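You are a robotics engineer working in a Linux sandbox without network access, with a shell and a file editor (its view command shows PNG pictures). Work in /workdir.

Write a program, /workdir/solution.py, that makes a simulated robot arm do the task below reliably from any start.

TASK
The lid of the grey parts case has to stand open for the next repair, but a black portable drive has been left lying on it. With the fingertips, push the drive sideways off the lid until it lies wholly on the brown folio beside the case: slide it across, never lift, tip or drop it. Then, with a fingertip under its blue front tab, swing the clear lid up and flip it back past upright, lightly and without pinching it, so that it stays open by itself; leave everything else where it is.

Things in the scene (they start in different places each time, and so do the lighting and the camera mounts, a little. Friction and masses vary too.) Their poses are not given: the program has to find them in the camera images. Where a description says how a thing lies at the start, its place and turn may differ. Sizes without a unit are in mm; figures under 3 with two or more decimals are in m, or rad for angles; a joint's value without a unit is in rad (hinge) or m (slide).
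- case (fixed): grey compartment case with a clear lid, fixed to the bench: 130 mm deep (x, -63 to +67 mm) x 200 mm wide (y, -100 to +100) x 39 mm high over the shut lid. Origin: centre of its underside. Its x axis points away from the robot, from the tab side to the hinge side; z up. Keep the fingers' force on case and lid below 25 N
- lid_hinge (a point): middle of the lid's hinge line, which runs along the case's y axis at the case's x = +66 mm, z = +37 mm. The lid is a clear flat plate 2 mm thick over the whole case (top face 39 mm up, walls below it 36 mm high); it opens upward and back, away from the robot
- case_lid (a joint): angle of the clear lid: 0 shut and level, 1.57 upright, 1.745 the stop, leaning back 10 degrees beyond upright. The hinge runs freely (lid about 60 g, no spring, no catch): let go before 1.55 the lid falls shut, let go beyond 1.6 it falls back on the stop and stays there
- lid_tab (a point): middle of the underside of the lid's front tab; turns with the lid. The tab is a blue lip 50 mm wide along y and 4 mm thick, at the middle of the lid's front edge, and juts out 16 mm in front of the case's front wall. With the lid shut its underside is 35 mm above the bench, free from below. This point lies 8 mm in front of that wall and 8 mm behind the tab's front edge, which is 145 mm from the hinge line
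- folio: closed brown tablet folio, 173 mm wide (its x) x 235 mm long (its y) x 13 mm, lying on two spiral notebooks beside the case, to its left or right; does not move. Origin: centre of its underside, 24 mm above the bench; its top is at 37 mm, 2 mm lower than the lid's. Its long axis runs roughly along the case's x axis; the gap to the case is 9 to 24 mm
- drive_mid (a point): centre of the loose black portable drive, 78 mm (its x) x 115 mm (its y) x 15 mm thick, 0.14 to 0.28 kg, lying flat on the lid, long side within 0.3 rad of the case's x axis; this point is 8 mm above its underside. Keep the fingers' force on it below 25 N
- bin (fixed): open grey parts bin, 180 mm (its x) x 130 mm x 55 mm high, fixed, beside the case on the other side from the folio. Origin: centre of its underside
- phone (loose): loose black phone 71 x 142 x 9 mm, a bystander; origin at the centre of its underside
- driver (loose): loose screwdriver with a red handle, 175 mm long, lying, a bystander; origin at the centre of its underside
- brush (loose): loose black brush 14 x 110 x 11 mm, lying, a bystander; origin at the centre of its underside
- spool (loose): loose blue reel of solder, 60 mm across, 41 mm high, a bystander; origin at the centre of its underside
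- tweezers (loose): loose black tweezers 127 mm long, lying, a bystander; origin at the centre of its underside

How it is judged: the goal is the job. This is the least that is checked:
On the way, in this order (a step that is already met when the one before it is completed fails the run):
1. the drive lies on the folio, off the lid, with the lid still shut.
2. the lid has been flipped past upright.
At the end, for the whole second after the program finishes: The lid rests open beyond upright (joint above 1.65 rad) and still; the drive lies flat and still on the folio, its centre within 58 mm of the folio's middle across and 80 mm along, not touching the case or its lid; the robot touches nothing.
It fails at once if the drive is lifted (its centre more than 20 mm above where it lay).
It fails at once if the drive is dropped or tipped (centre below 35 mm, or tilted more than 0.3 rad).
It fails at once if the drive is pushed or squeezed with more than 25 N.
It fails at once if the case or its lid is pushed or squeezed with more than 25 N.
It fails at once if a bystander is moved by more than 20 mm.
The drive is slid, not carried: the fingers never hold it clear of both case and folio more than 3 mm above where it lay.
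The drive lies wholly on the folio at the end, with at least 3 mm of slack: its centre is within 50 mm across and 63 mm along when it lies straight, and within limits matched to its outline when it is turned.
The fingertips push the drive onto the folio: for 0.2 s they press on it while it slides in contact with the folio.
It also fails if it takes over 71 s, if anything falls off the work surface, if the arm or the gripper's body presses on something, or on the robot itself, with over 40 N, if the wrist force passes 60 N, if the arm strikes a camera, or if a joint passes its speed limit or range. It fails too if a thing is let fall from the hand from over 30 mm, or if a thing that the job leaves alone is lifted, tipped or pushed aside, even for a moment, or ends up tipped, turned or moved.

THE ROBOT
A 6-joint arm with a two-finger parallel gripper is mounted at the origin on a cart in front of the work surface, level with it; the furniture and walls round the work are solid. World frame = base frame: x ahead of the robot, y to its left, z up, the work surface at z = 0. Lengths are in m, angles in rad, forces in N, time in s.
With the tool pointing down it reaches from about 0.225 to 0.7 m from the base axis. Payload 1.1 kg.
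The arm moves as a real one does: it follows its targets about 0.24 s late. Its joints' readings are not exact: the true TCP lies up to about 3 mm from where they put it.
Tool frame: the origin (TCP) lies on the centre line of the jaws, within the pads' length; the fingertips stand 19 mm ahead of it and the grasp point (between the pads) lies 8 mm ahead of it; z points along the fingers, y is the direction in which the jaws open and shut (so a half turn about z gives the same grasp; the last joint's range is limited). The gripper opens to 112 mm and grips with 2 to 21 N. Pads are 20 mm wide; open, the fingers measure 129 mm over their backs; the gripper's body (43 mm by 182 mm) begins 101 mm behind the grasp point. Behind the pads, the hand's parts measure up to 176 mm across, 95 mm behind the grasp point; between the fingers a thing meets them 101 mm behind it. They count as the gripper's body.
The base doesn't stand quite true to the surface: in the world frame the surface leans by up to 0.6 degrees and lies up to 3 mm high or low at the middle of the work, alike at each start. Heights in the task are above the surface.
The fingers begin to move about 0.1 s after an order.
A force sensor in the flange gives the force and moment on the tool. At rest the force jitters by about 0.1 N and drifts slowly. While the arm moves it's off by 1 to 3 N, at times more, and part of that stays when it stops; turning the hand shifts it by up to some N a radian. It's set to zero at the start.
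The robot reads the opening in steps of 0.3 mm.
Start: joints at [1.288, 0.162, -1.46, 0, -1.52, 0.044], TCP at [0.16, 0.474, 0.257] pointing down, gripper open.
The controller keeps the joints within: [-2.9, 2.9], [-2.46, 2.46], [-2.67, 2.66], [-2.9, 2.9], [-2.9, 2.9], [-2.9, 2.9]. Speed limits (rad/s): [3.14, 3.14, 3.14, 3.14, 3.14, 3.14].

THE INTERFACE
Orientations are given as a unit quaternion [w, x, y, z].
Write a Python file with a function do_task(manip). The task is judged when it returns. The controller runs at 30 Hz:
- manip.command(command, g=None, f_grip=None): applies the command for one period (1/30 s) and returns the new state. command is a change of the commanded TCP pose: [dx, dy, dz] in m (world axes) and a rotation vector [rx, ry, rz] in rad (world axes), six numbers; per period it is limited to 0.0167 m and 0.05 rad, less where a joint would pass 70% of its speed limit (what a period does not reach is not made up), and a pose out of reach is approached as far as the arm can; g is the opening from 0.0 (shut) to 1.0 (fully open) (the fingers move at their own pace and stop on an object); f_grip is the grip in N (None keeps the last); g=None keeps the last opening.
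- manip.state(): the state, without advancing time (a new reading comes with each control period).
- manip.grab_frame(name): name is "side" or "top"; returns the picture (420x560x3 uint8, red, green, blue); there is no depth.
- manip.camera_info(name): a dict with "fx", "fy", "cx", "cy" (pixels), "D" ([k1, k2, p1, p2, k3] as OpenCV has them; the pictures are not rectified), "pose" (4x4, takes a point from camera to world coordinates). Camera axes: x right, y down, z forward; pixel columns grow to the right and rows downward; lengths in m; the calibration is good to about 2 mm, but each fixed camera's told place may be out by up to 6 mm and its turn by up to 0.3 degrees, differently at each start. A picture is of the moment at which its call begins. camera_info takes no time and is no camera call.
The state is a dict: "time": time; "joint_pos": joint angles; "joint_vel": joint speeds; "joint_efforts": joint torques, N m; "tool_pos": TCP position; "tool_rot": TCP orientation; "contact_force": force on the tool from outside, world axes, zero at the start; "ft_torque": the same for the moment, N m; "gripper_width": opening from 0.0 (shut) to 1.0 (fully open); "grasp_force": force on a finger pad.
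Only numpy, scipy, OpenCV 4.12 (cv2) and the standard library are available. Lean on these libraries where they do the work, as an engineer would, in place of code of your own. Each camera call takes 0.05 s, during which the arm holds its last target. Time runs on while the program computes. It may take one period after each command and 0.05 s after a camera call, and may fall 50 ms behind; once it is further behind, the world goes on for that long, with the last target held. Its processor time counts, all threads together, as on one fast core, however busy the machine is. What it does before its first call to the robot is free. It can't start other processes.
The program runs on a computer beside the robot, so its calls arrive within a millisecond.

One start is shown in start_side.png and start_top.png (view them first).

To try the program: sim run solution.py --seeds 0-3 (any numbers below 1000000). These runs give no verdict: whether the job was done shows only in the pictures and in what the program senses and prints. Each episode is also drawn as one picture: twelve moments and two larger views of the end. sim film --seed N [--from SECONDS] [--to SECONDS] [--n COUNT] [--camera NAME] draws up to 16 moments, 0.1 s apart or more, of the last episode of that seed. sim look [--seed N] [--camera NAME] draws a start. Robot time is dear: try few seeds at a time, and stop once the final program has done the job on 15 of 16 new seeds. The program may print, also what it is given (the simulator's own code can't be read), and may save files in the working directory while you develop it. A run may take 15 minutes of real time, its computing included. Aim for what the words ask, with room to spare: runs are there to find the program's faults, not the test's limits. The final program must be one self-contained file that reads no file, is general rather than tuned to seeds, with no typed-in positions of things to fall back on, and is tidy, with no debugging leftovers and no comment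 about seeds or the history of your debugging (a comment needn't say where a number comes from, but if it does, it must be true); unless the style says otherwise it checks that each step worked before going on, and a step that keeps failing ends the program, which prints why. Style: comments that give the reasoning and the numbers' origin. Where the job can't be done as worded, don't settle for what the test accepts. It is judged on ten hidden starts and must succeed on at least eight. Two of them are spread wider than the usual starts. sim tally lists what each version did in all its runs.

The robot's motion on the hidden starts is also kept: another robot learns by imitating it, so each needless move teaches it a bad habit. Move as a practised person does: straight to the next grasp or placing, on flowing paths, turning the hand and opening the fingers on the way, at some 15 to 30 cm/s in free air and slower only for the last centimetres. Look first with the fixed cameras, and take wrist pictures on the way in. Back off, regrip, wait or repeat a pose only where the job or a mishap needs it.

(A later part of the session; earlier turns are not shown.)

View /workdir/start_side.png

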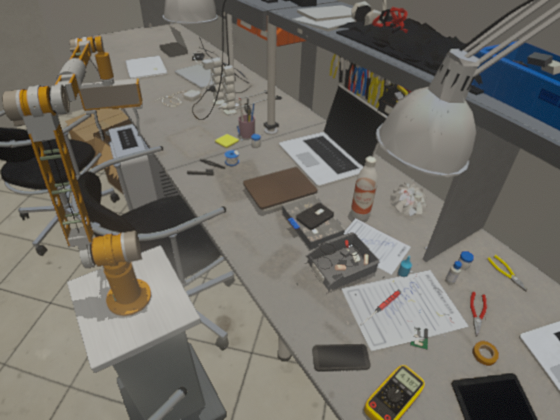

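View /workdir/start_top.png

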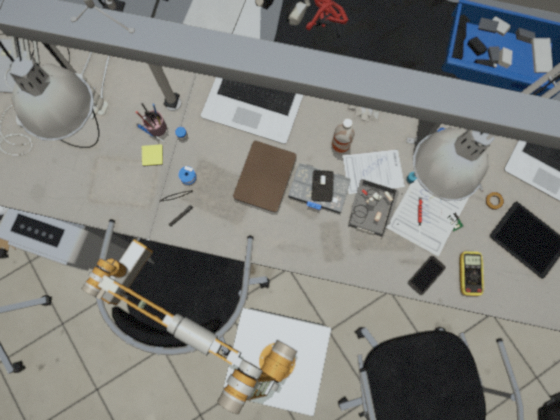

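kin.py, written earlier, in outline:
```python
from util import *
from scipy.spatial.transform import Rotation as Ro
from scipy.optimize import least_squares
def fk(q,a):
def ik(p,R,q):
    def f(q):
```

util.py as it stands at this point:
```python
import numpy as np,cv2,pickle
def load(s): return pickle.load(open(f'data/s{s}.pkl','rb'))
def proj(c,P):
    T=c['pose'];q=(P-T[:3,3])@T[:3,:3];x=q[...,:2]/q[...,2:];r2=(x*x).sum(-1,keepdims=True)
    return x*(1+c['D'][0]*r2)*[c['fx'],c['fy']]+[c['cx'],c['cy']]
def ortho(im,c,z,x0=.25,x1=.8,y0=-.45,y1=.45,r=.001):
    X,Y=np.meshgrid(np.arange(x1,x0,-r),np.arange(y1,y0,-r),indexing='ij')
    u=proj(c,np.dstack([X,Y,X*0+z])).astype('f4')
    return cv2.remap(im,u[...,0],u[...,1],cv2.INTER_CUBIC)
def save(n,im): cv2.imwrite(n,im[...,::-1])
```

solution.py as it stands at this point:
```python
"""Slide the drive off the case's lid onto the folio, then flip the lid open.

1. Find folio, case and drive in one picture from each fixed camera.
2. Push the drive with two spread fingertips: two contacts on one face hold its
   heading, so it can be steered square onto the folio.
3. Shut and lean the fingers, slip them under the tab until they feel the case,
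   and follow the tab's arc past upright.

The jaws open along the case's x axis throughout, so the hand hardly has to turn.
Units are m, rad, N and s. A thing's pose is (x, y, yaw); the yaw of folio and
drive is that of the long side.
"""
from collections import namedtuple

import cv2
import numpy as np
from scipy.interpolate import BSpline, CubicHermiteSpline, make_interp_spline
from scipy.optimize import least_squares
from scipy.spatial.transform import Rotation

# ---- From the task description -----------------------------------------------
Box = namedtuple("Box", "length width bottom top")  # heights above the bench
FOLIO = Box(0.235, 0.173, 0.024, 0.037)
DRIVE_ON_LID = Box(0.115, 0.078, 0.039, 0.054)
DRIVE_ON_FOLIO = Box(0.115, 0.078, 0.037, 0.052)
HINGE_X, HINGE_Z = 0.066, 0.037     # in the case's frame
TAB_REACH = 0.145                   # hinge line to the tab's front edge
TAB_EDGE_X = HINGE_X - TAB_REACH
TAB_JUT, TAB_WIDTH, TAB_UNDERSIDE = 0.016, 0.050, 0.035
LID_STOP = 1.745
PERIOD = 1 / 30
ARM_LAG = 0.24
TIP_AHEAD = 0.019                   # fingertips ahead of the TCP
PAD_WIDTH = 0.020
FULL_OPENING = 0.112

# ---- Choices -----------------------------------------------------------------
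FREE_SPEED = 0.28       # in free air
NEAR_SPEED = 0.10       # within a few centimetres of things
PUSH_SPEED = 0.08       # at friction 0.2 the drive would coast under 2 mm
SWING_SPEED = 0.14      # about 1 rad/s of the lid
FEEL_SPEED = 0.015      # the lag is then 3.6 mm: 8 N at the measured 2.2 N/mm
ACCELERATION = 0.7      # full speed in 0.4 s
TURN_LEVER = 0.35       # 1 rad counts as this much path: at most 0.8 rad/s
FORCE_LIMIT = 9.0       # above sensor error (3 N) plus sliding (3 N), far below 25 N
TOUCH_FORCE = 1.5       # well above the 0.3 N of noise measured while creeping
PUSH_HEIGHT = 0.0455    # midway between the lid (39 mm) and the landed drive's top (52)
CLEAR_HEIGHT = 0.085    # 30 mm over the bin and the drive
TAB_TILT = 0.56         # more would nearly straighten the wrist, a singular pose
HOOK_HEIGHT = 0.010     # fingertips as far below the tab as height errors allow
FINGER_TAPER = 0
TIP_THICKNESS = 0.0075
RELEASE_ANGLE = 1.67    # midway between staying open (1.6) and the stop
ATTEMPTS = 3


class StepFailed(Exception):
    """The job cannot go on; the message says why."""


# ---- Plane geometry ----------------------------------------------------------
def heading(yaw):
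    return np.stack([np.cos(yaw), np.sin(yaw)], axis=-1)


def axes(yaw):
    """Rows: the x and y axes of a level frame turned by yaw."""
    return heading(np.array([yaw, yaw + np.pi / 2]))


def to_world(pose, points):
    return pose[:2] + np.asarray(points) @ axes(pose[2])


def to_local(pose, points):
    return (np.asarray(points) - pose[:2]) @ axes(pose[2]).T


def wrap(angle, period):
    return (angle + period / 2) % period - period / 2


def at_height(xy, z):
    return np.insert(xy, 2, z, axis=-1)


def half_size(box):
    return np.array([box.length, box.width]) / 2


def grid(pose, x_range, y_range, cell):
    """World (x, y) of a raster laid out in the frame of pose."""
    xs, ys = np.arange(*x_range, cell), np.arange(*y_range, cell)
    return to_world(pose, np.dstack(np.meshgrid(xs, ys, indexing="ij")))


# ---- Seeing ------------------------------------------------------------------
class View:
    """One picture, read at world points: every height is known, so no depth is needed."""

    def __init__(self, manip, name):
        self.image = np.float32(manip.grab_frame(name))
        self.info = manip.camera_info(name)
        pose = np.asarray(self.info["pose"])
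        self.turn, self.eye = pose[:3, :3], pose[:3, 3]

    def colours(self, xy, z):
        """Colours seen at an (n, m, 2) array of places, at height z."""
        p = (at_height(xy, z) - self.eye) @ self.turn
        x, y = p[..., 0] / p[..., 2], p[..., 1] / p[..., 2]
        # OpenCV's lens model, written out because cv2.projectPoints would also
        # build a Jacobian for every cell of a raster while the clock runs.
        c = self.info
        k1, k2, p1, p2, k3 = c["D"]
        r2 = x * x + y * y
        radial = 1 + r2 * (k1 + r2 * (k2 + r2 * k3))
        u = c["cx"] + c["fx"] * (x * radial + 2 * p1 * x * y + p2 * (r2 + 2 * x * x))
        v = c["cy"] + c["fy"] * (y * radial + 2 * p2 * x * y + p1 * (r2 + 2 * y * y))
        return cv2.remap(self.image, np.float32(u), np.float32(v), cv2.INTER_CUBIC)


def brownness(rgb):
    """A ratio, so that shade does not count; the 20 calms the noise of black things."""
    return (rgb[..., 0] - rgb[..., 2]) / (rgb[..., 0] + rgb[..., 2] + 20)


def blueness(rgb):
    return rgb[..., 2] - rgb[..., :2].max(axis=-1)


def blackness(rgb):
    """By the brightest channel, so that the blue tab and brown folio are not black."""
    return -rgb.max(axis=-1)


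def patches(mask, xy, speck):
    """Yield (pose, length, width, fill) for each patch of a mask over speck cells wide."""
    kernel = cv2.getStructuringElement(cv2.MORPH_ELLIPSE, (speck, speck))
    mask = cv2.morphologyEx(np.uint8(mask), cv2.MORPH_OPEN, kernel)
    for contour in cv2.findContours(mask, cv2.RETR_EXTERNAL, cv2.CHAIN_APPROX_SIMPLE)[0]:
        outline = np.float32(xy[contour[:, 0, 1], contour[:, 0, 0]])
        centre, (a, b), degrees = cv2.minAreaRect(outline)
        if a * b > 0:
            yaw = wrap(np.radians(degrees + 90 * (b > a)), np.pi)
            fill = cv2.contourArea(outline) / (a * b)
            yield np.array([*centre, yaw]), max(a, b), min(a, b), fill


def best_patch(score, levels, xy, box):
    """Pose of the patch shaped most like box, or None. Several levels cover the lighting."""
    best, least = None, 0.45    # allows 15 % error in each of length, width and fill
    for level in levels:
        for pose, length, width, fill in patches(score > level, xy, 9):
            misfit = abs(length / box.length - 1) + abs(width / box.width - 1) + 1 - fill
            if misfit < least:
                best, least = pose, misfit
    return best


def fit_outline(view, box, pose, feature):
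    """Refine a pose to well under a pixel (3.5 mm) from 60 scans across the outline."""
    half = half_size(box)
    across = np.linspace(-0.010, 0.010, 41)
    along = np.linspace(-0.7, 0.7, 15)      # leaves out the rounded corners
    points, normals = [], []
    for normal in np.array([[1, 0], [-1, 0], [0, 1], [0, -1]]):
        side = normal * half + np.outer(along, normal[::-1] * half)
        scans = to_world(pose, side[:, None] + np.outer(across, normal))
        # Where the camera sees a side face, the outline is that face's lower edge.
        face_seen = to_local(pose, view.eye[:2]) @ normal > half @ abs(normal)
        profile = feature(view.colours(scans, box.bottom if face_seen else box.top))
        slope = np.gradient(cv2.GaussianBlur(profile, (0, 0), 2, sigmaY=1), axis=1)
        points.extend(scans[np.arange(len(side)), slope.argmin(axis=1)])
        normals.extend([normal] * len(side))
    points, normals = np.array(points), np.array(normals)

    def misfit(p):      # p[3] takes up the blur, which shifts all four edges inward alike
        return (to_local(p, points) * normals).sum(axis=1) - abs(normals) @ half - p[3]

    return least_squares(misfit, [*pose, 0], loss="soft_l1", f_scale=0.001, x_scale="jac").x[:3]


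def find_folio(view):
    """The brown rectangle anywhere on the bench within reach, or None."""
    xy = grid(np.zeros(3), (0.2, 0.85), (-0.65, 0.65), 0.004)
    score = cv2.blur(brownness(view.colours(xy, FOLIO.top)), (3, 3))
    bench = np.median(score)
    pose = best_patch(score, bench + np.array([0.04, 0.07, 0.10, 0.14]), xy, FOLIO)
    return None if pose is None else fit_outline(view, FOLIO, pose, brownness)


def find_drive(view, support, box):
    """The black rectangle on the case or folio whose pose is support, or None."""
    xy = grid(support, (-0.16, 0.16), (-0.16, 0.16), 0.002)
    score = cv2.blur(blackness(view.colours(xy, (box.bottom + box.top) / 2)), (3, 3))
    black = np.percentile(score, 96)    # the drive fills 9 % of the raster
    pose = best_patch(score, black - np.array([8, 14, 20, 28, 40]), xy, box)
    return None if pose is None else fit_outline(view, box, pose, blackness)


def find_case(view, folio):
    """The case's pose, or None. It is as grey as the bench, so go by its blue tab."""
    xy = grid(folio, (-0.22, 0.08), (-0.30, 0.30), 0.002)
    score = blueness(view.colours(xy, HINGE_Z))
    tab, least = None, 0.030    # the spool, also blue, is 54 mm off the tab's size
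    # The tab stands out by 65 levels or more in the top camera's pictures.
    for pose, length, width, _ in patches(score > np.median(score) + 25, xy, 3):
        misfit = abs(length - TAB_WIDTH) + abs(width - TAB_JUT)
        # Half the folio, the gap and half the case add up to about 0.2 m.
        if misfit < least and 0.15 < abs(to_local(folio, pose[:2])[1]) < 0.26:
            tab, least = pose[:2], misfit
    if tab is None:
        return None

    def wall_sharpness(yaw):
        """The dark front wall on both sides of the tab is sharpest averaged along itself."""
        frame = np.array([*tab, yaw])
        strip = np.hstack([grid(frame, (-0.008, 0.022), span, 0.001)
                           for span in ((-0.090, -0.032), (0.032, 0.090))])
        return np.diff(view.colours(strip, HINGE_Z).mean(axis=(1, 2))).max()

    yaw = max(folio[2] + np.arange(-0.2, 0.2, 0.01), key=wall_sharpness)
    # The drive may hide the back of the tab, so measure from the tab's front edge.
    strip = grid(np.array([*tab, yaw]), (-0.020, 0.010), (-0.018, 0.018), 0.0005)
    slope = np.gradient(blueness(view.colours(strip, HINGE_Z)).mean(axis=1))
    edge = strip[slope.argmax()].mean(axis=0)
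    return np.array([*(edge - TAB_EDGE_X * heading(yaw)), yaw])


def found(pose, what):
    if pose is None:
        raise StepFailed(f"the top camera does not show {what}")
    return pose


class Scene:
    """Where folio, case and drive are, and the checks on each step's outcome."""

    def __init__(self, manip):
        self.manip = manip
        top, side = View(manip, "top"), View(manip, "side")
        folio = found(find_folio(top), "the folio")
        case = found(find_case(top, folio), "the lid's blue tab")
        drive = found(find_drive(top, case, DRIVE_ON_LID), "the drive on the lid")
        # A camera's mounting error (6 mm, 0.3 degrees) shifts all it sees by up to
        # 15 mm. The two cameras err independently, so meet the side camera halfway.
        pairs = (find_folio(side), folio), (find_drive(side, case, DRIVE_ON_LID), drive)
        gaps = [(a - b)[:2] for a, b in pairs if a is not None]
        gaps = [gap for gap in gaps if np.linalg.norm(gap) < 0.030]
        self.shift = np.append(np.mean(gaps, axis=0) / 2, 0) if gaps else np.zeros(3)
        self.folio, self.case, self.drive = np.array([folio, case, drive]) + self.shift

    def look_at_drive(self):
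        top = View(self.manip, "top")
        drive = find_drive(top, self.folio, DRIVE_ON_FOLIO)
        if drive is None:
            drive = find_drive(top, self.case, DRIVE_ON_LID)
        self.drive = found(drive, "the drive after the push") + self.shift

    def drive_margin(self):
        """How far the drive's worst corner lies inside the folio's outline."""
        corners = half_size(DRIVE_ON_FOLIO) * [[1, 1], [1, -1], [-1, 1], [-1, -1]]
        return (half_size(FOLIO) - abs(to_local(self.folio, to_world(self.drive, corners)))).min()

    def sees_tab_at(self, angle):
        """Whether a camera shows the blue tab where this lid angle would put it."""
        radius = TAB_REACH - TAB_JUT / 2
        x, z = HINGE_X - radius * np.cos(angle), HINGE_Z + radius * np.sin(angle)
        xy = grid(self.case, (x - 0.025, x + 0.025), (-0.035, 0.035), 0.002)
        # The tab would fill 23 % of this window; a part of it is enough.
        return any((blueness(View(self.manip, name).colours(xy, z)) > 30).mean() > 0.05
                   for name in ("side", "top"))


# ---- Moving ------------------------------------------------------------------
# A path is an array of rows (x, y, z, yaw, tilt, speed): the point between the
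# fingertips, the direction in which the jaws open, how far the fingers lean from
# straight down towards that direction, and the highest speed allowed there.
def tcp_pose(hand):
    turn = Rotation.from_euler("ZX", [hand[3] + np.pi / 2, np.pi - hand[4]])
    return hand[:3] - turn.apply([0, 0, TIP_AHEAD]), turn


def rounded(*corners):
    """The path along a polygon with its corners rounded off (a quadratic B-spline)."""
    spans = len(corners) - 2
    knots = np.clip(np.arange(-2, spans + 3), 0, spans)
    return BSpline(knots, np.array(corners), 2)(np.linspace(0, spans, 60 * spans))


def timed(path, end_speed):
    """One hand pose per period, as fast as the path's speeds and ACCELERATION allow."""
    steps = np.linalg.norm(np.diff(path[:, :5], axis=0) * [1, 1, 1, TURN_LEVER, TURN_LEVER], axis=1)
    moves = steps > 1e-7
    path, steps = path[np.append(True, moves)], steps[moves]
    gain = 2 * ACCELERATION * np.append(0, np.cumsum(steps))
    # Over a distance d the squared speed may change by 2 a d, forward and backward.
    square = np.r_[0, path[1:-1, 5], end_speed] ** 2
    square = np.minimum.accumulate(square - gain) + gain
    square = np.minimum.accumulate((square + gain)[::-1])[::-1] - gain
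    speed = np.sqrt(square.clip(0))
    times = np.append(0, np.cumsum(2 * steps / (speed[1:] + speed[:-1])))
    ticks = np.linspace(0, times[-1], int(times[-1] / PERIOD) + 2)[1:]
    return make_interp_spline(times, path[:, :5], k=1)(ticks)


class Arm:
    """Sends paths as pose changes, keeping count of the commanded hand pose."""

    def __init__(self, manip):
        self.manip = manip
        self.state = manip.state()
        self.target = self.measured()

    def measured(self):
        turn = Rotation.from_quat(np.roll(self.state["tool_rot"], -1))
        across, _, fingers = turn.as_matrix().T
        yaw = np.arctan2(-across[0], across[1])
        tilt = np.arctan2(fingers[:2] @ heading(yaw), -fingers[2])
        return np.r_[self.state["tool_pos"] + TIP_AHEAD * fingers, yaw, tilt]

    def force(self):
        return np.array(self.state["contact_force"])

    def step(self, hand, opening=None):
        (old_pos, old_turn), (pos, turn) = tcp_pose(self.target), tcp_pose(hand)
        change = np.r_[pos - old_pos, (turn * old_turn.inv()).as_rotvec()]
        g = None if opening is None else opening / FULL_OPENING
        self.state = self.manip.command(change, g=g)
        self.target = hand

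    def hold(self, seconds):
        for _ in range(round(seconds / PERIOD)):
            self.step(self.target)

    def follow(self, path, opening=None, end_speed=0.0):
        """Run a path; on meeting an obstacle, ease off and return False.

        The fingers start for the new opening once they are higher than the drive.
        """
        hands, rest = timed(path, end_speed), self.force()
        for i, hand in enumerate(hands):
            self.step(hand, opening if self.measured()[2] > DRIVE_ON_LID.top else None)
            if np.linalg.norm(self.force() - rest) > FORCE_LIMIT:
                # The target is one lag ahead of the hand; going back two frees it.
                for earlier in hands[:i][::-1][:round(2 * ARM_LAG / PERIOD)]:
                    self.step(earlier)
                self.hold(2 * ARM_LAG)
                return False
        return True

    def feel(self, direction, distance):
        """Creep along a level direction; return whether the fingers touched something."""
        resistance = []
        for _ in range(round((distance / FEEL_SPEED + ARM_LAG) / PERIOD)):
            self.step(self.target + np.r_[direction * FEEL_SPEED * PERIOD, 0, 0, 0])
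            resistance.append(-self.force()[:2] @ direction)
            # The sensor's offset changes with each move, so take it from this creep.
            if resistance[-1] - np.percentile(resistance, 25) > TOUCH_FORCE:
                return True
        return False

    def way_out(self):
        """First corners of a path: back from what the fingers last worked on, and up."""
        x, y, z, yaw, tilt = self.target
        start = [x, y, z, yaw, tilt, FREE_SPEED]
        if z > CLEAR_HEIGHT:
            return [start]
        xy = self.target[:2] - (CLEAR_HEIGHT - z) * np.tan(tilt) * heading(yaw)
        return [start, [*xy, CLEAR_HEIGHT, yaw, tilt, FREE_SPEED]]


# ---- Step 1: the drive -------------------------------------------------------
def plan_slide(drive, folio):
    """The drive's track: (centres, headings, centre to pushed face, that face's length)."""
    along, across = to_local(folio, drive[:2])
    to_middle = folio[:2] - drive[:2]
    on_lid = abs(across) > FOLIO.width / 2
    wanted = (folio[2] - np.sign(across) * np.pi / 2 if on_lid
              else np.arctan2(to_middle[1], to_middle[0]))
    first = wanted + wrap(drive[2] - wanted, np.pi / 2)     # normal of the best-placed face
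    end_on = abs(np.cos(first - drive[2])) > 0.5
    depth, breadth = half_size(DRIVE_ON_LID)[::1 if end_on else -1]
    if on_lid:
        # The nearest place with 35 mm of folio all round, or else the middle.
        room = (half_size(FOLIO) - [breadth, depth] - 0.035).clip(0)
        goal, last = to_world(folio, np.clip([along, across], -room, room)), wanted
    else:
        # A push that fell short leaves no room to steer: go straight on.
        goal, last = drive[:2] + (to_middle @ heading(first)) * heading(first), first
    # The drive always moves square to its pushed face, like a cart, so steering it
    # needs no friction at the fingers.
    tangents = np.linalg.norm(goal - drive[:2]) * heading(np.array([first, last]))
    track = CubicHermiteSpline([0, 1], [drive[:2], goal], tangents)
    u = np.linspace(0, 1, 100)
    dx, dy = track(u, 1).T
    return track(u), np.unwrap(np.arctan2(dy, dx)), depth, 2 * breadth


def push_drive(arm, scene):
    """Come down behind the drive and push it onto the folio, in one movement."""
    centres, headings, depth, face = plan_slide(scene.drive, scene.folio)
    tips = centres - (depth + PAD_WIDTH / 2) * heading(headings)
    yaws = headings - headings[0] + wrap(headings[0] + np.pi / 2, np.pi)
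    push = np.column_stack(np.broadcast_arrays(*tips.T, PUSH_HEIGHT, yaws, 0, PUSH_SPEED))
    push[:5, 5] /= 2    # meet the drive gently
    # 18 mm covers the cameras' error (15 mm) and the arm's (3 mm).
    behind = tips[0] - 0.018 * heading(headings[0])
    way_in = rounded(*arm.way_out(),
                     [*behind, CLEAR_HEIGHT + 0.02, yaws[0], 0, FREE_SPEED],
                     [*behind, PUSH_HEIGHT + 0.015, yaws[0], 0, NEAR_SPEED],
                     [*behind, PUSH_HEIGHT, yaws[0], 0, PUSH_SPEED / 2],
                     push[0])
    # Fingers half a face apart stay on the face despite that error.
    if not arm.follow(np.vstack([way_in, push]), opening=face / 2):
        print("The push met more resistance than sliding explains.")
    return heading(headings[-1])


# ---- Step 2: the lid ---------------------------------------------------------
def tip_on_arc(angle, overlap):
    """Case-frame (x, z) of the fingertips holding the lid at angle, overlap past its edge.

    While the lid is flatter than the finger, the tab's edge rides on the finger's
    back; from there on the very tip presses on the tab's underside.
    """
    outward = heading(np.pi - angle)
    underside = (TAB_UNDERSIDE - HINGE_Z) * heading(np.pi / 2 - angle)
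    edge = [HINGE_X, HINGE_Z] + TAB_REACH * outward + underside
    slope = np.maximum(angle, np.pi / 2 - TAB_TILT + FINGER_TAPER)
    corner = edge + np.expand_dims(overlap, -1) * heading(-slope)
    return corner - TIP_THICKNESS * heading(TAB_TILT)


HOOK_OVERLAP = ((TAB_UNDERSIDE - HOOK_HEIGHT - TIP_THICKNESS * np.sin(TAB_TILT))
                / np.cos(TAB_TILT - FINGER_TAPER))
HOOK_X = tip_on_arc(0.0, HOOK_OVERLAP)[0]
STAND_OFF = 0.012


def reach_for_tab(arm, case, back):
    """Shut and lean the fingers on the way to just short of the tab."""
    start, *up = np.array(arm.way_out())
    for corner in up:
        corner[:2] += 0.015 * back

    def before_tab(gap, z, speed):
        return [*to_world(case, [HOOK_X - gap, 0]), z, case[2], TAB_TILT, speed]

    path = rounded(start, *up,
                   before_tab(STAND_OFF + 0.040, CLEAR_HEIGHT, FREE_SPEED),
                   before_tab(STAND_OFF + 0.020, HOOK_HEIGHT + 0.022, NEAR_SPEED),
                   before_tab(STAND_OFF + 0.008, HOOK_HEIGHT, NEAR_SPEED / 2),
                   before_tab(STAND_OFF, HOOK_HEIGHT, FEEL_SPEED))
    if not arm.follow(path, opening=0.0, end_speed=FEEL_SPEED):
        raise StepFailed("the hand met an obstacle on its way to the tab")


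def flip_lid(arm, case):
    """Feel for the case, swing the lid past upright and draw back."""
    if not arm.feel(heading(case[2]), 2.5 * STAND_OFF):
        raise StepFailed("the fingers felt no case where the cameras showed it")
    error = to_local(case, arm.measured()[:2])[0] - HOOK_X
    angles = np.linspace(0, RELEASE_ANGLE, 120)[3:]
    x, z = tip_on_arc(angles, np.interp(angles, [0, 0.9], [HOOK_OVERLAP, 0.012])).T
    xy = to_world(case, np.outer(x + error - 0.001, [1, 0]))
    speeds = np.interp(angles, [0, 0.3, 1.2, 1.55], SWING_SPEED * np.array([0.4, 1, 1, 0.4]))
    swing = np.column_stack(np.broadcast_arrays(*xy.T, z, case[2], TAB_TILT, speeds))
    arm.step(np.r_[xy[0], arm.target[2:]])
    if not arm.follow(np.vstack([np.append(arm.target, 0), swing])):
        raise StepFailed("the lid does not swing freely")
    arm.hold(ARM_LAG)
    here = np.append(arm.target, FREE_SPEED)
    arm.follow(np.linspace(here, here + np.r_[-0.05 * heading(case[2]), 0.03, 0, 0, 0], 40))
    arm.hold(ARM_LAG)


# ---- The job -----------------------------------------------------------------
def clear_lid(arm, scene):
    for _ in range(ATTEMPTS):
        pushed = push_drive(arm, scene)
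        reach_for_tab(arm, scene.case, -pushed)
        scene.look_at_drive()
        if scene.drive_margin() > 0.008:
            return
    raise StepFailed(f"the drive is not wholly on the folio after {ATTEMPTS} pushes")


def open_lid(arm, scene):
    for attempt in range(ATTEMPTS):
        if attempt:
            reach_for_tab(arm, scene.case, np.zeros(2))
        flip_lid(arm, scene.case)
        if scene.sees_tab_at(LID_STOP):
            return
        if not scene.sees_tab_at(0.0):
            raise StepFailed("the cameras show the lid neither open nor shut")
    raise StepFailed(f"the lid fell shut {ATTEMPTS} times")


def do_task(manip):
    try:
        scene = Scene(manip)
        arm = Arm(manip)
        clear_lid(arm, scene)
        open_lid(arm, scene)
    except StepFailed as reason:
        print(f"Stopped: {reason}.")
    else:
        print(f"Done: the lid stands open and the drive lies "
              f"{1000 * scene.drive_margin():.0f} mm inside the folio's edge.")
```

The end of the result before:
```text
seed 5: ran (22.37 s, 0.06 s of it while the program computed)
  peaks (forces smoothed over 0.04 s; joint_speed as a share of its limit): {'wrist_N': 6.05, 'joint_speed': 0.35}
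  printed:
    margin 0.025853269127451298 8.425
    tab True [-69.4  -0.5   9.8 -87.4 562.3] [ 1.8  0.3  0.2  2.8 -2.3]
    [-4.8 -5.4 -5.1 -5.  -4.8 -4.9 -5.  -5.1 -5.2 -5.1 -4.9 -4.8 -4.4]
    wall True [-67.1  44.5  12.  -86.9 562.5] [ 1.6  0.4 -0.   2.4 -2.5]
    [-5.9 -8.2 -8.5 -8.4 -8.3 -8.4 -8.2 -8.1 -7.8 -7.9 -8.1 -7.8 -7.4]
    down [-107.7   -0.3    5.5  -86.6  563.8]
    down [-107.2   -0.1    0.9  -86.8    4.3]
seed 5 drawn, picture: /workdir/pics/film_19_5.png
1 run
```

```bash
cd /workdir; python3 -c "
from kin import *
np.set_printoptions(precision=4)
print(fk([1.288,.162,-1.46,0,-1.52,.044],A)[0])
for s in range(10): d=load(s)['s'];print(d['tool_pos'],d['joint_pos'])
for P,R,s in log[:12]: print(s['tool_pos'],s['joint_pos'])
"
```

```text
[0.1605 0.4736 0.2572]
[0.1585 0.4742 0.2574] [ 1.2903  0.1615 -1.4599  0.0029 -1.5203  0.0439]
[0.1585 0.4742 0.2574] [ 1.2903  0.1615 -1.4599  0.0029 -1.5203  0.0439]
[0.1585 0.4742 0.2574] [ 1.2903  0.1615 -1.4599  0.0029 -1.5203  0.0439]
[0.1585 0.4742 0.2574] [ 1.2903  0.1615 -1.4599  0.0029 -1.5203  0.0439]
[0.1585 0.4742 0.2574] [ 1.2903  0.1615 -1.4599  0.0029 -1.5203  0.0439]
[0.1585 0.4742 0.2574] [ 1.2903  0.1615 -1.4599  0.0029 -1.5203  0.0439]
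[0.1585 0.4742 0.2574] [ 1.2903  0.1615 -1.4599  0.0029 -1.5203  0.0439]
[0.1585 0.4742 0.2574] [ 1.2903  0.1615 -1.4599  0.0029 -1.5203  0.0439]
[0.1585 0.4742 0.2574] [ 1.2903  0.1615 -1.4599  0.0029 -1.5203  0.0439]
[0.1585 0.4742 0.2574] [ 1.2903  0.1615 -1.4599  0.0029 -1.5203  0.0439]
[0.1585 0.4741 0.2574] [ 1.2903  0.1615 -1.4599  0.0029 -1.5203  0.0439]
[0.1585 0.4742 0.2574] [ 1.2903  0.1615 -1.4599  0.0029 -1.5203  0.0439]
[0.1585 0.4741 0.2574] [ 1.2903  0.1615 -1.4599  0.0029 -1.5203  0.0439]
[0.1585 0.4741 0.2574] [ 1.2903  0.1614 -1.4599  0.0029 -1.5203  0.0439]
[0.1585 0.4741 0.2574] [ 1.2903  0.1613 -1.4599  0.003  -1.5203  0.0437]
[0.1587 0.4741 0.2575] [ 1.2899  0.1611 -1.4599  0.003  -1.5203  0.0427]
[0.1593 0.4738 0.2578] [ 1.2888  0.1606 -1.46    0.0027 -1.5202  0.0412]
[0.1602 0.4737 0.2581] [ 1.2872  0.16   -1.46    0.0023 -1.5197  0.0389]
[0.1615 0.4734 0.2585] [ 1.2848  0.1589 -1.4604  0.0019 -1.5186  0.0358]
[0.1629 0.4725 0.2584] [ 1.2817  0.1575 -1.4621  0.0017 -1.5176  0.0317]
[0.1647 0.4713 0.258 ] [ 1.2778  0.156  -1.4648  0.0014 -1.5163  0.0266]
[0.1667 0.4698 0.2573] [ 1.2731  0.1543 -1.4685  0.0013 -1.5147  0.0205]
```

```bash
cd /workdir; python3 - <<'E'
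s=open('solution.py').read()
def rep(a,b):
    global s
    assert s.count(a)==1,a
    s=s.replace(a,b)
rep("FINGER_TAPER = 0\nTIP_THICKNESS = 0.0075\n","STAND_OFF = 0.012       # creep starts this far short of the tab, for the cameras' error\n")
rep("FULL_OPENING = 0.112\n","FULL_OPENING = 0.112\nFINGER_THICKNESS = (0.129 - FULL_OPENING) / 2\n")
rep("HOOK_HEIGHT = 0.010     # fingertips as far below the tab as height errors allow","HOOK_HEIGHT = 0.011     # tips then clear the bench by 6 mm and reach 12 mm under the tab")
rep("# the lag is then 3.6 mm: 8 N at the measured 2.2 N/mm","# a touch at this speed was measured to peak at 5 to 9 N")
rep("FORCE_LIMIT = 9.0       # above sensor error (3 N) plus sliding (3 N), far below 25 N","FORCE_LIMIT = 12.0      # twice sensor error plus sliding (3 N each), half of 25 N")
rep("well above the 0.3 N of noise measured while creeping","well above the noise while creeping, measured at about 0.3 N")
rep("hands, rest = timed(path, end_speed), self.force()","hands = timed(path, end_speed)")
rep("self.force() - rest)","self.force())")
a=s.index("def tip_on_arc");b=s.index("# ---- The job")
s=s[:a]+'''# With the lid shut, the length of the front finger's back that is past the tab's edge.
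HOOK_OVERLAP = ((TAB_UNDERSIDE - HOOK_HEIGHT - FINGER_THICKNESS * np.sin(TAB_TILT))
                / np.cos(TAB_TILT))


def tip_on_arc(angle, overlap=HOOK_OVERLAP):
    """Case-frame (x, z) of the fingertips holding the lid at angle, overlap past its edge.

    While the lid is flatter than the finger, the tab's edge rides on the finger's
    back; from there on the very tip presses on the tab's underside.
    """
    underside = (TAB_UNDERSIDE - HINGE_Z) * heading(np.pi / 2 - angle)
    edge = [HINGE_X, HINGE_Z] + TAB_REACH * heading(np.pi - angle) + underside
    slope = np.maximum(angle, np.pi / 2 - TAB_TILT)
    corner = edge + np.expand_dims(overlap, -1) * heading(-slope)
    return corner - FINGER_THICKNESS * heading(TAB_TILT)


def reach_for_tab(arm, case, retreat=(0, 0)):
    """Go to just short of the tab, leaning the fingers and shutting them (so no pinch)."""
    def before_tab(gap, z, speed):
        x = tip_on_arc(0.0)[0] - STAND_OFF - gap
        return [*to_world(case, [x, 0]), z, case[2], TAB_TILT, speed]

    # The way down runs roughly along the fingers and levels out into the creep.
    path = rounded(*arm.way_out(retreat),
                   before_tab(0.040, CLEAR_HEIGHT, FREE_SPEED),
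                   before_tab(0.020, HOOK_HEIGHT + 0.022, NEAR_SPEED),
                   before_tab(0.008, HOOK_HEIGHT, NEAR_SPEED / 2),
                   before_tab(0.0, HOOK_HEIGHT, FEEL_SPEED))
    if not arm.follow(path, opening=0.0, end_speed=FEEL_SPEED):
        raise StepFailed("the hand met an obstacle on its way to the tab")


def flip_lid(arm, case):
    """Feel for the tab, swing the lid past upright and draw back."""
    # The finger gets only 12 mm under the tab, too little to trust the cameras alone.
    if not arm.feel(heading(case[2]), 2.5 * STAND_OFF):
        raise StepFailed("the fingers felt no tab where the cameras showed it")
    touch = to_local(case, arm.target[:2])[0] - FEEL_SPEED * ARM_LAG
    # Place the arc by the touch, 1 mm short so as not to wedge the lid into its hinge.
    correction = touch - tip_on_arc(0.0)[0] - 0.001

    angles = np.linspace(0, RELEASE_ANGLE, 120)
    # The tab slides down the finger until the tip is 11 mm in, on its 16 mm underside.
    x, z = tip_on_arc(angles, np.interp(angles, [0, 0.9], [HOOK_OVERLAP, 0.011])).T
    xy = to_world(case, np.outer(x + correction, [1, 0]))
    # Slow at both ends: pick the lid up softly, and let it tip over rather than fling it.
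    speeds = SWING_SPEED * np.interp(angles, [0, 0.3, 1.2, 1.55], [0.4, 1, 1, 0.4])
    swing = np.column_stack(np.broadcast_arrays(*xy.T, z, case[2], TAB_TILT, speeds))
    arm.step(swing[0, :5])      # at once take back what the target ran on past the touch
    if not arm.follow(swing):
        raise StepFailed("the lid does not swing freely")
    arm.hold(ARM_LAG / 2)       # or the lagging hand would turn back before the arc's end

    # Draw back far enough for the cameras to see the tab.
    here = np.append(arm.target, FREE_SPEED)
    away = here + np.r_[-0.06 * heading(case[2]), 0.03, 0, 0, 0]
    if not arm.follow(np.linspace(here, away, 40)):
        raise StepFailed("the hand met an obstacle as it left the lid")
    arm.hold(ARM_LAG)


'''+s[b:]
a=s.index("    def way_out");b=s.index("# ---- Step 1")
s=s[:a]+'''    def way_out(self, retreat=(0, 0)):
        """First corners of a path: if low, rise along the fingers, edging away by retreat."""
        corners = [[*self.target, FREE_SPEED]]
        z, yaw, tilt = self.target[2:]
        if z < CLEAR_HEIGHT:
            xy = self.target[:2] + retreat - (CLEAR_HEIGHT - z) * np.tan(tilt) * heading(yaw)
            corners.append([*xy, CLEAR_HEIGHT, yaw, tilt, FREE_SPEED])
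        return corners


'''+s[b:]
rep('''        reach_for_tab(arm, scene.case, -pushed)
        scene.look_at_drive()
        if scene.drive_margin() > 0.008:''','''        # Leave backwards as well as up, so that the fingers do not drag the drive's edge.
        reach_for_tab(arm, scene.case, retreat=-0.015 * pushed)
        # Here the hand is slow anyway and no longer hides the folio.
        scene.look_at_drive()
        if scene.drive_margin() > 0.008:    # the 3 mm asked for, plus 5 mm of doubt''')
rep("reach_for_tab(arm, scene.case, np.zeros(2))","reach_for_tab(arm, scene.case)")
rep('push it onto the folio, in one movement."""','push it onto the folio; return the last direction."""')
open('solution.py','w').write(s)
E
cat > tail_log.py <<'E'

_job=do_task
class Log:
    def __init__(s,m): s.m=m;s.L=[];s.im=[];s.state=m.state;s.camera_info=m.camera_info;s.ph='push'
    def grab_frame(s,n):
        i=s.m.grab_frame(n);s.im.append((i,s.m.camera_info(n)));return i
    def command(s,c,**k):
        r=s.m.command(c,**k);s.L.append((s.ph,c,r));return r
def do_task(m):
    import pickle,time
    np.set_printoptions(precision=1,suppress=True,linewidth=200)
    L=Log(m);G=globals();r0=reach_for_tab;f0=Arm.feel
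    def r(a,c,**k): L.ph='reach';L.c=c;L.a=a;return r0(a,c,**k)
    def f(a,*k):
        L.ph='feel';o=f0(a,*k);L.ph='swing'
        print('case',L.c*1e3,'touch err %.1f'%(1e3*(to_local(L.c,a.target[:2])[0]-FEEL_SPEED*ARM_LAG-tip_on_arc(0.)[0])),'lead %.1f'%(1e3*(a.target-a.measured())[0]));return o
    G['reach_for_tab']=r;Arm.feel=f
    _job(L)
    print({p:round(float(max(np.linalg.norm(s['contact_force']) for q,_,s in L.L if q==p)),1) for p in dict.fromkeys(x[0] for x in L.L)},'q5max %.2f q3min %.2f'%(max(s['joint_pos'][4] for *_,s in L.L),min(s['joint_pos'][2] for *_,s in L.L)))
    for i in range(30): L.a.state=m.command(np.zeros(6))
    print('drift',(L.a.target-L.a.measured())*1e3)
    L.grab_frame('top');L.grab_frame('side')
    pickle.dump((L.L,L.im,L.c),open('data/r_%d.pkl'%(time.time()*1e3),'wb'))
E
cat > ends.py <<'E'
from util import *
import glob,sys
o=[]
for f in sorted(glob.glob('data/r_*'))[-int(sys.argv[1]):]:
    L,im,c=pickle.load(open(f,'rb'));t=[]
    for i,ci in im[-2:]:
        u=proj(ci,np.r_[c[:2],.06]);t.append(cv2.resize(cv2.getRectSubPix(i,(190,130),tuple(map(float,u))),None,fx=2.4,fy=2.4,interpolation=cv2.INTER_CUBIC))
    o.append(np.hstack(t))
if len(o)%2:o.append(o[0]*0)
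save('a.png',np.vstack([np.hstack(o[i:i+2]) for i in range(0,len(o),2)]))
E
cat solution.py tail_log.py > logged.py; sim run logged.py --seeds 4-6; python3 ends.py 3
```

View /workdir/a.png

```text
seed 4: ran (16.72 s, 0.05 s of it while the program computed)
  peaks (forces smoothed over 0.04 s; joint_speed as a share of its limit): {'wrist_N': 1.35, 'joint_speed': 0.44}
  printed:
    case [ 586.1   22.4 -173.9] touch err 5.9 lead 1.4
    Done: the lid stands open and the drive lies 34 mm inside the folio's edge.
    {'push': 3.1, 'reach': 3.4, 'feel': 2.2, 'swing': 3.0} q5max -0.31 q3min -2.34
    drift [-2.   0.6 -0.1  2.  -2.9]
seed 5: ran (15.43 s)
  peaks (forces smoothed over 0.04 s; joint_speed as a share of its limit): {'wrist_N': 1.52, 'joint_speed': 0.35}
  printed:
    case [580.4 169.8 -84.6] touch err 1.9 lead 1.7
    Done: the lid stands open and the drive lies 25 mm inside the folio's edge.
    {'push': 2.3, 'reach': 4.3, 'feel': 5.3, 'swing': 5.1} q5max -0.42 q3min -2.24
    drift [-2.   0.6 -0.1  2.  -2.9]
seed 6: ran (15.45 s, 0.05 s of it while the program computed)
  peaks (forces smoothed over 0.04 s; joint_speed as a share of its limit): {'wrist_N': 2.36, 'joint_speed': 0.32}
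  printed:
    case [520.3 103.1 -42.2] touch err -2.1 lead 2.2
    Done: the lid stands open and the drive lies 32 mm inside the folio's edge.
    {'push': 2.5, 'reach': 2.1, 'feel': 2.8, 'swing': 3.3} q5max -0.34 q3min -2.47
    drift [-2.   0.6 -0.1  2.  -2.9]
seed 4 drawn, picture: /workdir/pics/film_22_4.png
seed 5 drawn, picture: /workdir/pics/film_22_5.png
seed 6 drawn, picture: /workdir/pics/film_22_6.png
3 run
```

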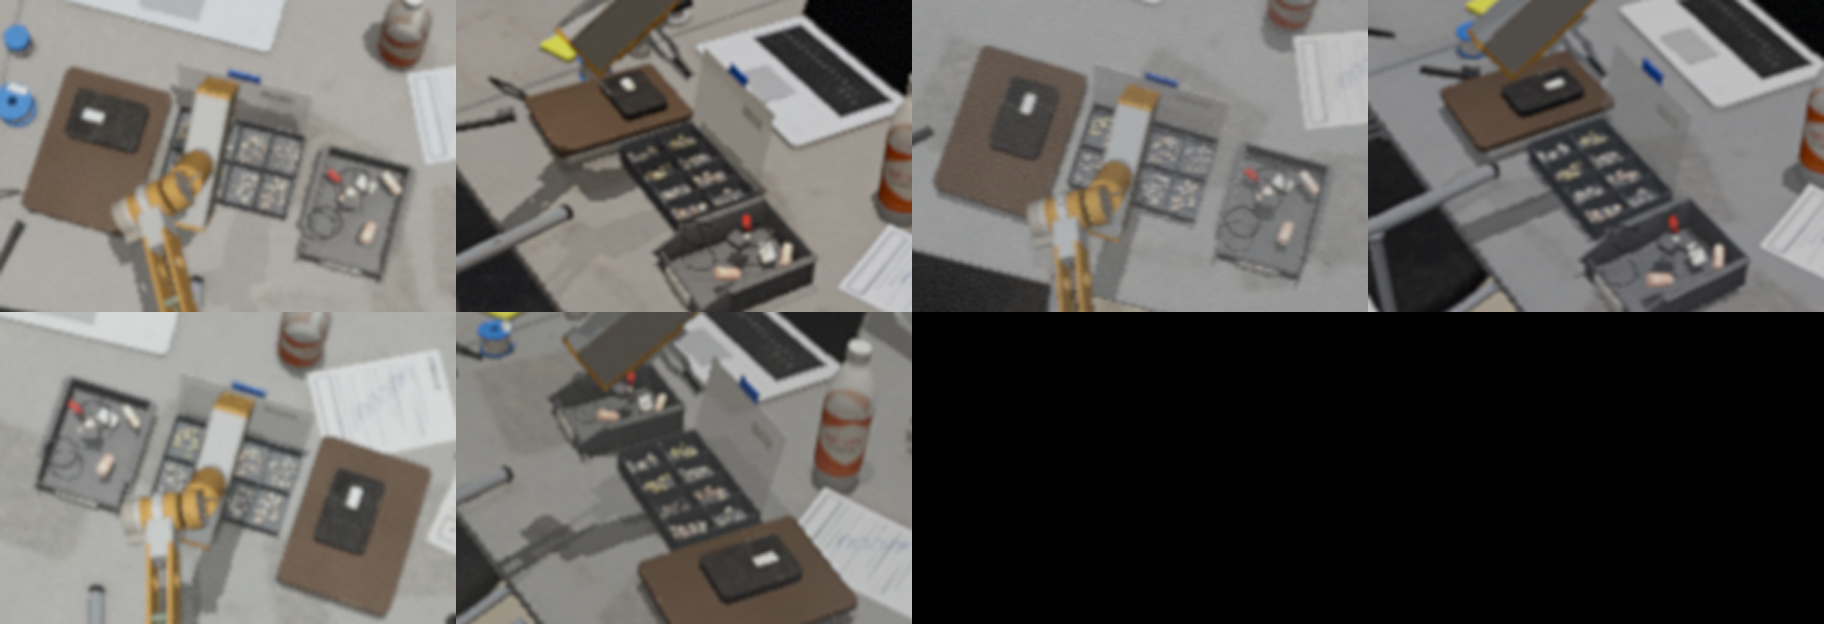

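```bash
cd /workdir; cat > tr.py <<'E'
from util import *
import glob,sys
np.set_printoptions(precision=1,suppress=True,linewidth=220)
for f in sorted(glob.glob('data/r_*'))[-int(sys.argv[1]):]:
    L,im,c=pickle.load(open(f,'rb'));h=np.array([np.cos(c[2]),np.sin(c[2]),0])
    F=lambda p:np.array([-s['contact_force']@h for q,_,s in L if q==p])
    print('reach',F('reach')[-12:],'\nfeel',F('feel'),'\nswing',F('swing')[:24],F('swing')[24::4])
P=np.array([s['tool_pos'] for *_,s in L]);T=np.array([s['time'] for *_,s in L])
print('v',(np.linalg.norm(np.diff(P,axis=0),axis=1)/np.diff(T))[::6]*100);print('z',P[::6,2]*1e3-19)
E
python3 tr.py 3; sim film --seed 6 --from 9.5 --to 14.5 --n 12 --camera side
```

```text
reach [2.6 2.9 2.7 3.3 3.1 3.3 3.4 2.8 3.  2.9 2.9 2.5] 
feel [3.  3.1 3.3 3.  2.9 3.3 3.  2.9 2.8 3.  3.2 3.6 3.4 3.4 3.4 3.6 3.5 3.7 3.5 3.6 3.5 3.4 3.3 3.4 3.3 3.5 3.4 3.1 3.6 3.3 3.6 3.7 3.5 3.6 5.2] 
swing [5.1 4.7 4.7 4.4 4.3 2.9 3.5 3.2 3.6 3.1 3.3 2.9 3.  3.3 3.3 2.8 3.  2.8 2.7 3.3 3.4 3.5 3.8 3.6] [3.3 3.5 4.  3.  3.3 2.9 3.2 3.1 3.8 3.1 4.1 3.3 3.2 3.3 3.2 2.  2.4 3.  3.  2.7]
reach [1.  0.6 0.7 1.3 0.7 0.9 0.7 0.7 0.8 0.6 0.5 0.4] 
feel [0.6 0.8 0.7 0.7 0.8 0.9 0.9 0.5 0.7 0.7 0.6 0.7 0.9 1.  1.  0.9 0.7 0.6 0.5 0.5 0.5 0.7 0.8 0.8 2.1 1.7 2.5] 
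swing [3.1 2.8 2.9 3.1 2.1 1.2 1.5 1.5 1.2 1.3 1.  0.8 0.3 1.  0.8 0.4 0.4 0.4 0.5 0.6 0.4 0.8 1.4 1.5] [ 1.   0.6  0.1  0.9  1.   1.6  1.   1.   0.8  0.7  0.1  1.4  1.2  0.7  0.8 -0.3  0.   1.1  1.   0.2]
reach [-0.2  0.9  0.2 -0.   0.   0.8 -0.1 -0.3 -0.3  0.3  0.5  0.4] 
feel [-0.   0.3  0.3  0.4  0.4  0.  -0.   0.4  0.4  0.5  0.1  0.1  0.4  0.9  0.4  0.2  0.5  0.8  0.7  0.6  0.6  0.5  0.6  0.6  0.7  0.7  1.   0.7  0.8  1.   0.7  0.9  0.8  0.4  0.5  0.8  0.5  0.4  0.5  0.6  0.4  0.3  2.1] 
swing [ 1.9  1.8  1.5  1.3  0.9  0.4  0.5  0.5  0.3  0.2  0.4  0.   0.4  0.4  1.   0.4  0.3 -0.2 -0.7  0.4  0.5  0.5  0.  -0.3] [ 0.3  0.9  0.4  0.5  0.6 -0.2  0.9  0.2  0.3  0.4  0.3  0.3  0.5  0.4  0.4 -0.2 -0.8  0.1 -0.4 -0. ]
v [ 0.1  5.8 15.2 23.5 26.1 26.5 26.3 26.3 25.6 25.5 24.8 24.  22.8 20.1  9.9  5.3  5.1  2.8  2.4  2.6  3.7  4.1  4.2  4.5  4.8  5.2  5.6  6.3  6.8  7.3  7.6  8.   7.8  7.3  7.   6.3  3.3  6.6 15.1 18.3 19.7 18.2 15.1
 11.7  9.8  7.   3.8  2.   1.6  1.5  1.5  1.5  1.5  1.3  0.7  6.   9.  12.1 13.3 13.5 13.8 13.5 12.3  9.5  7.   5.7  2.3  3.5 14.2 10.8  3.6]
z [238.4 239.5 234.4 225.5 214.  201.5 190.4 178.1 163.  149.9 136.9 123.8 110.1  93.2  69.7  55.5  48.6  46.5  45.8  44.6  44.5  44.6  45.3  45.5  45.6  45.6  45.6  45.5  45.4  45.4  45.6  45.7  45.3  45.5  45.5  45.5
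  45.7  51.   66.1  79.   84.4  84.1  77.9  59.4  38.4  22.9  11.7   8.7   8.4   8.2   8.2   8.2   8.2   8.2   7.6  12.9  27.5  48.2  72.6  96.9 121.2 139.8 153.1 160.7 163.4 163.6 163.3 163.3 172.6 185.8 191.7]
picture: /workdir/pics/part_0_6.png
```

View /workdir/pics/part_0_6.png

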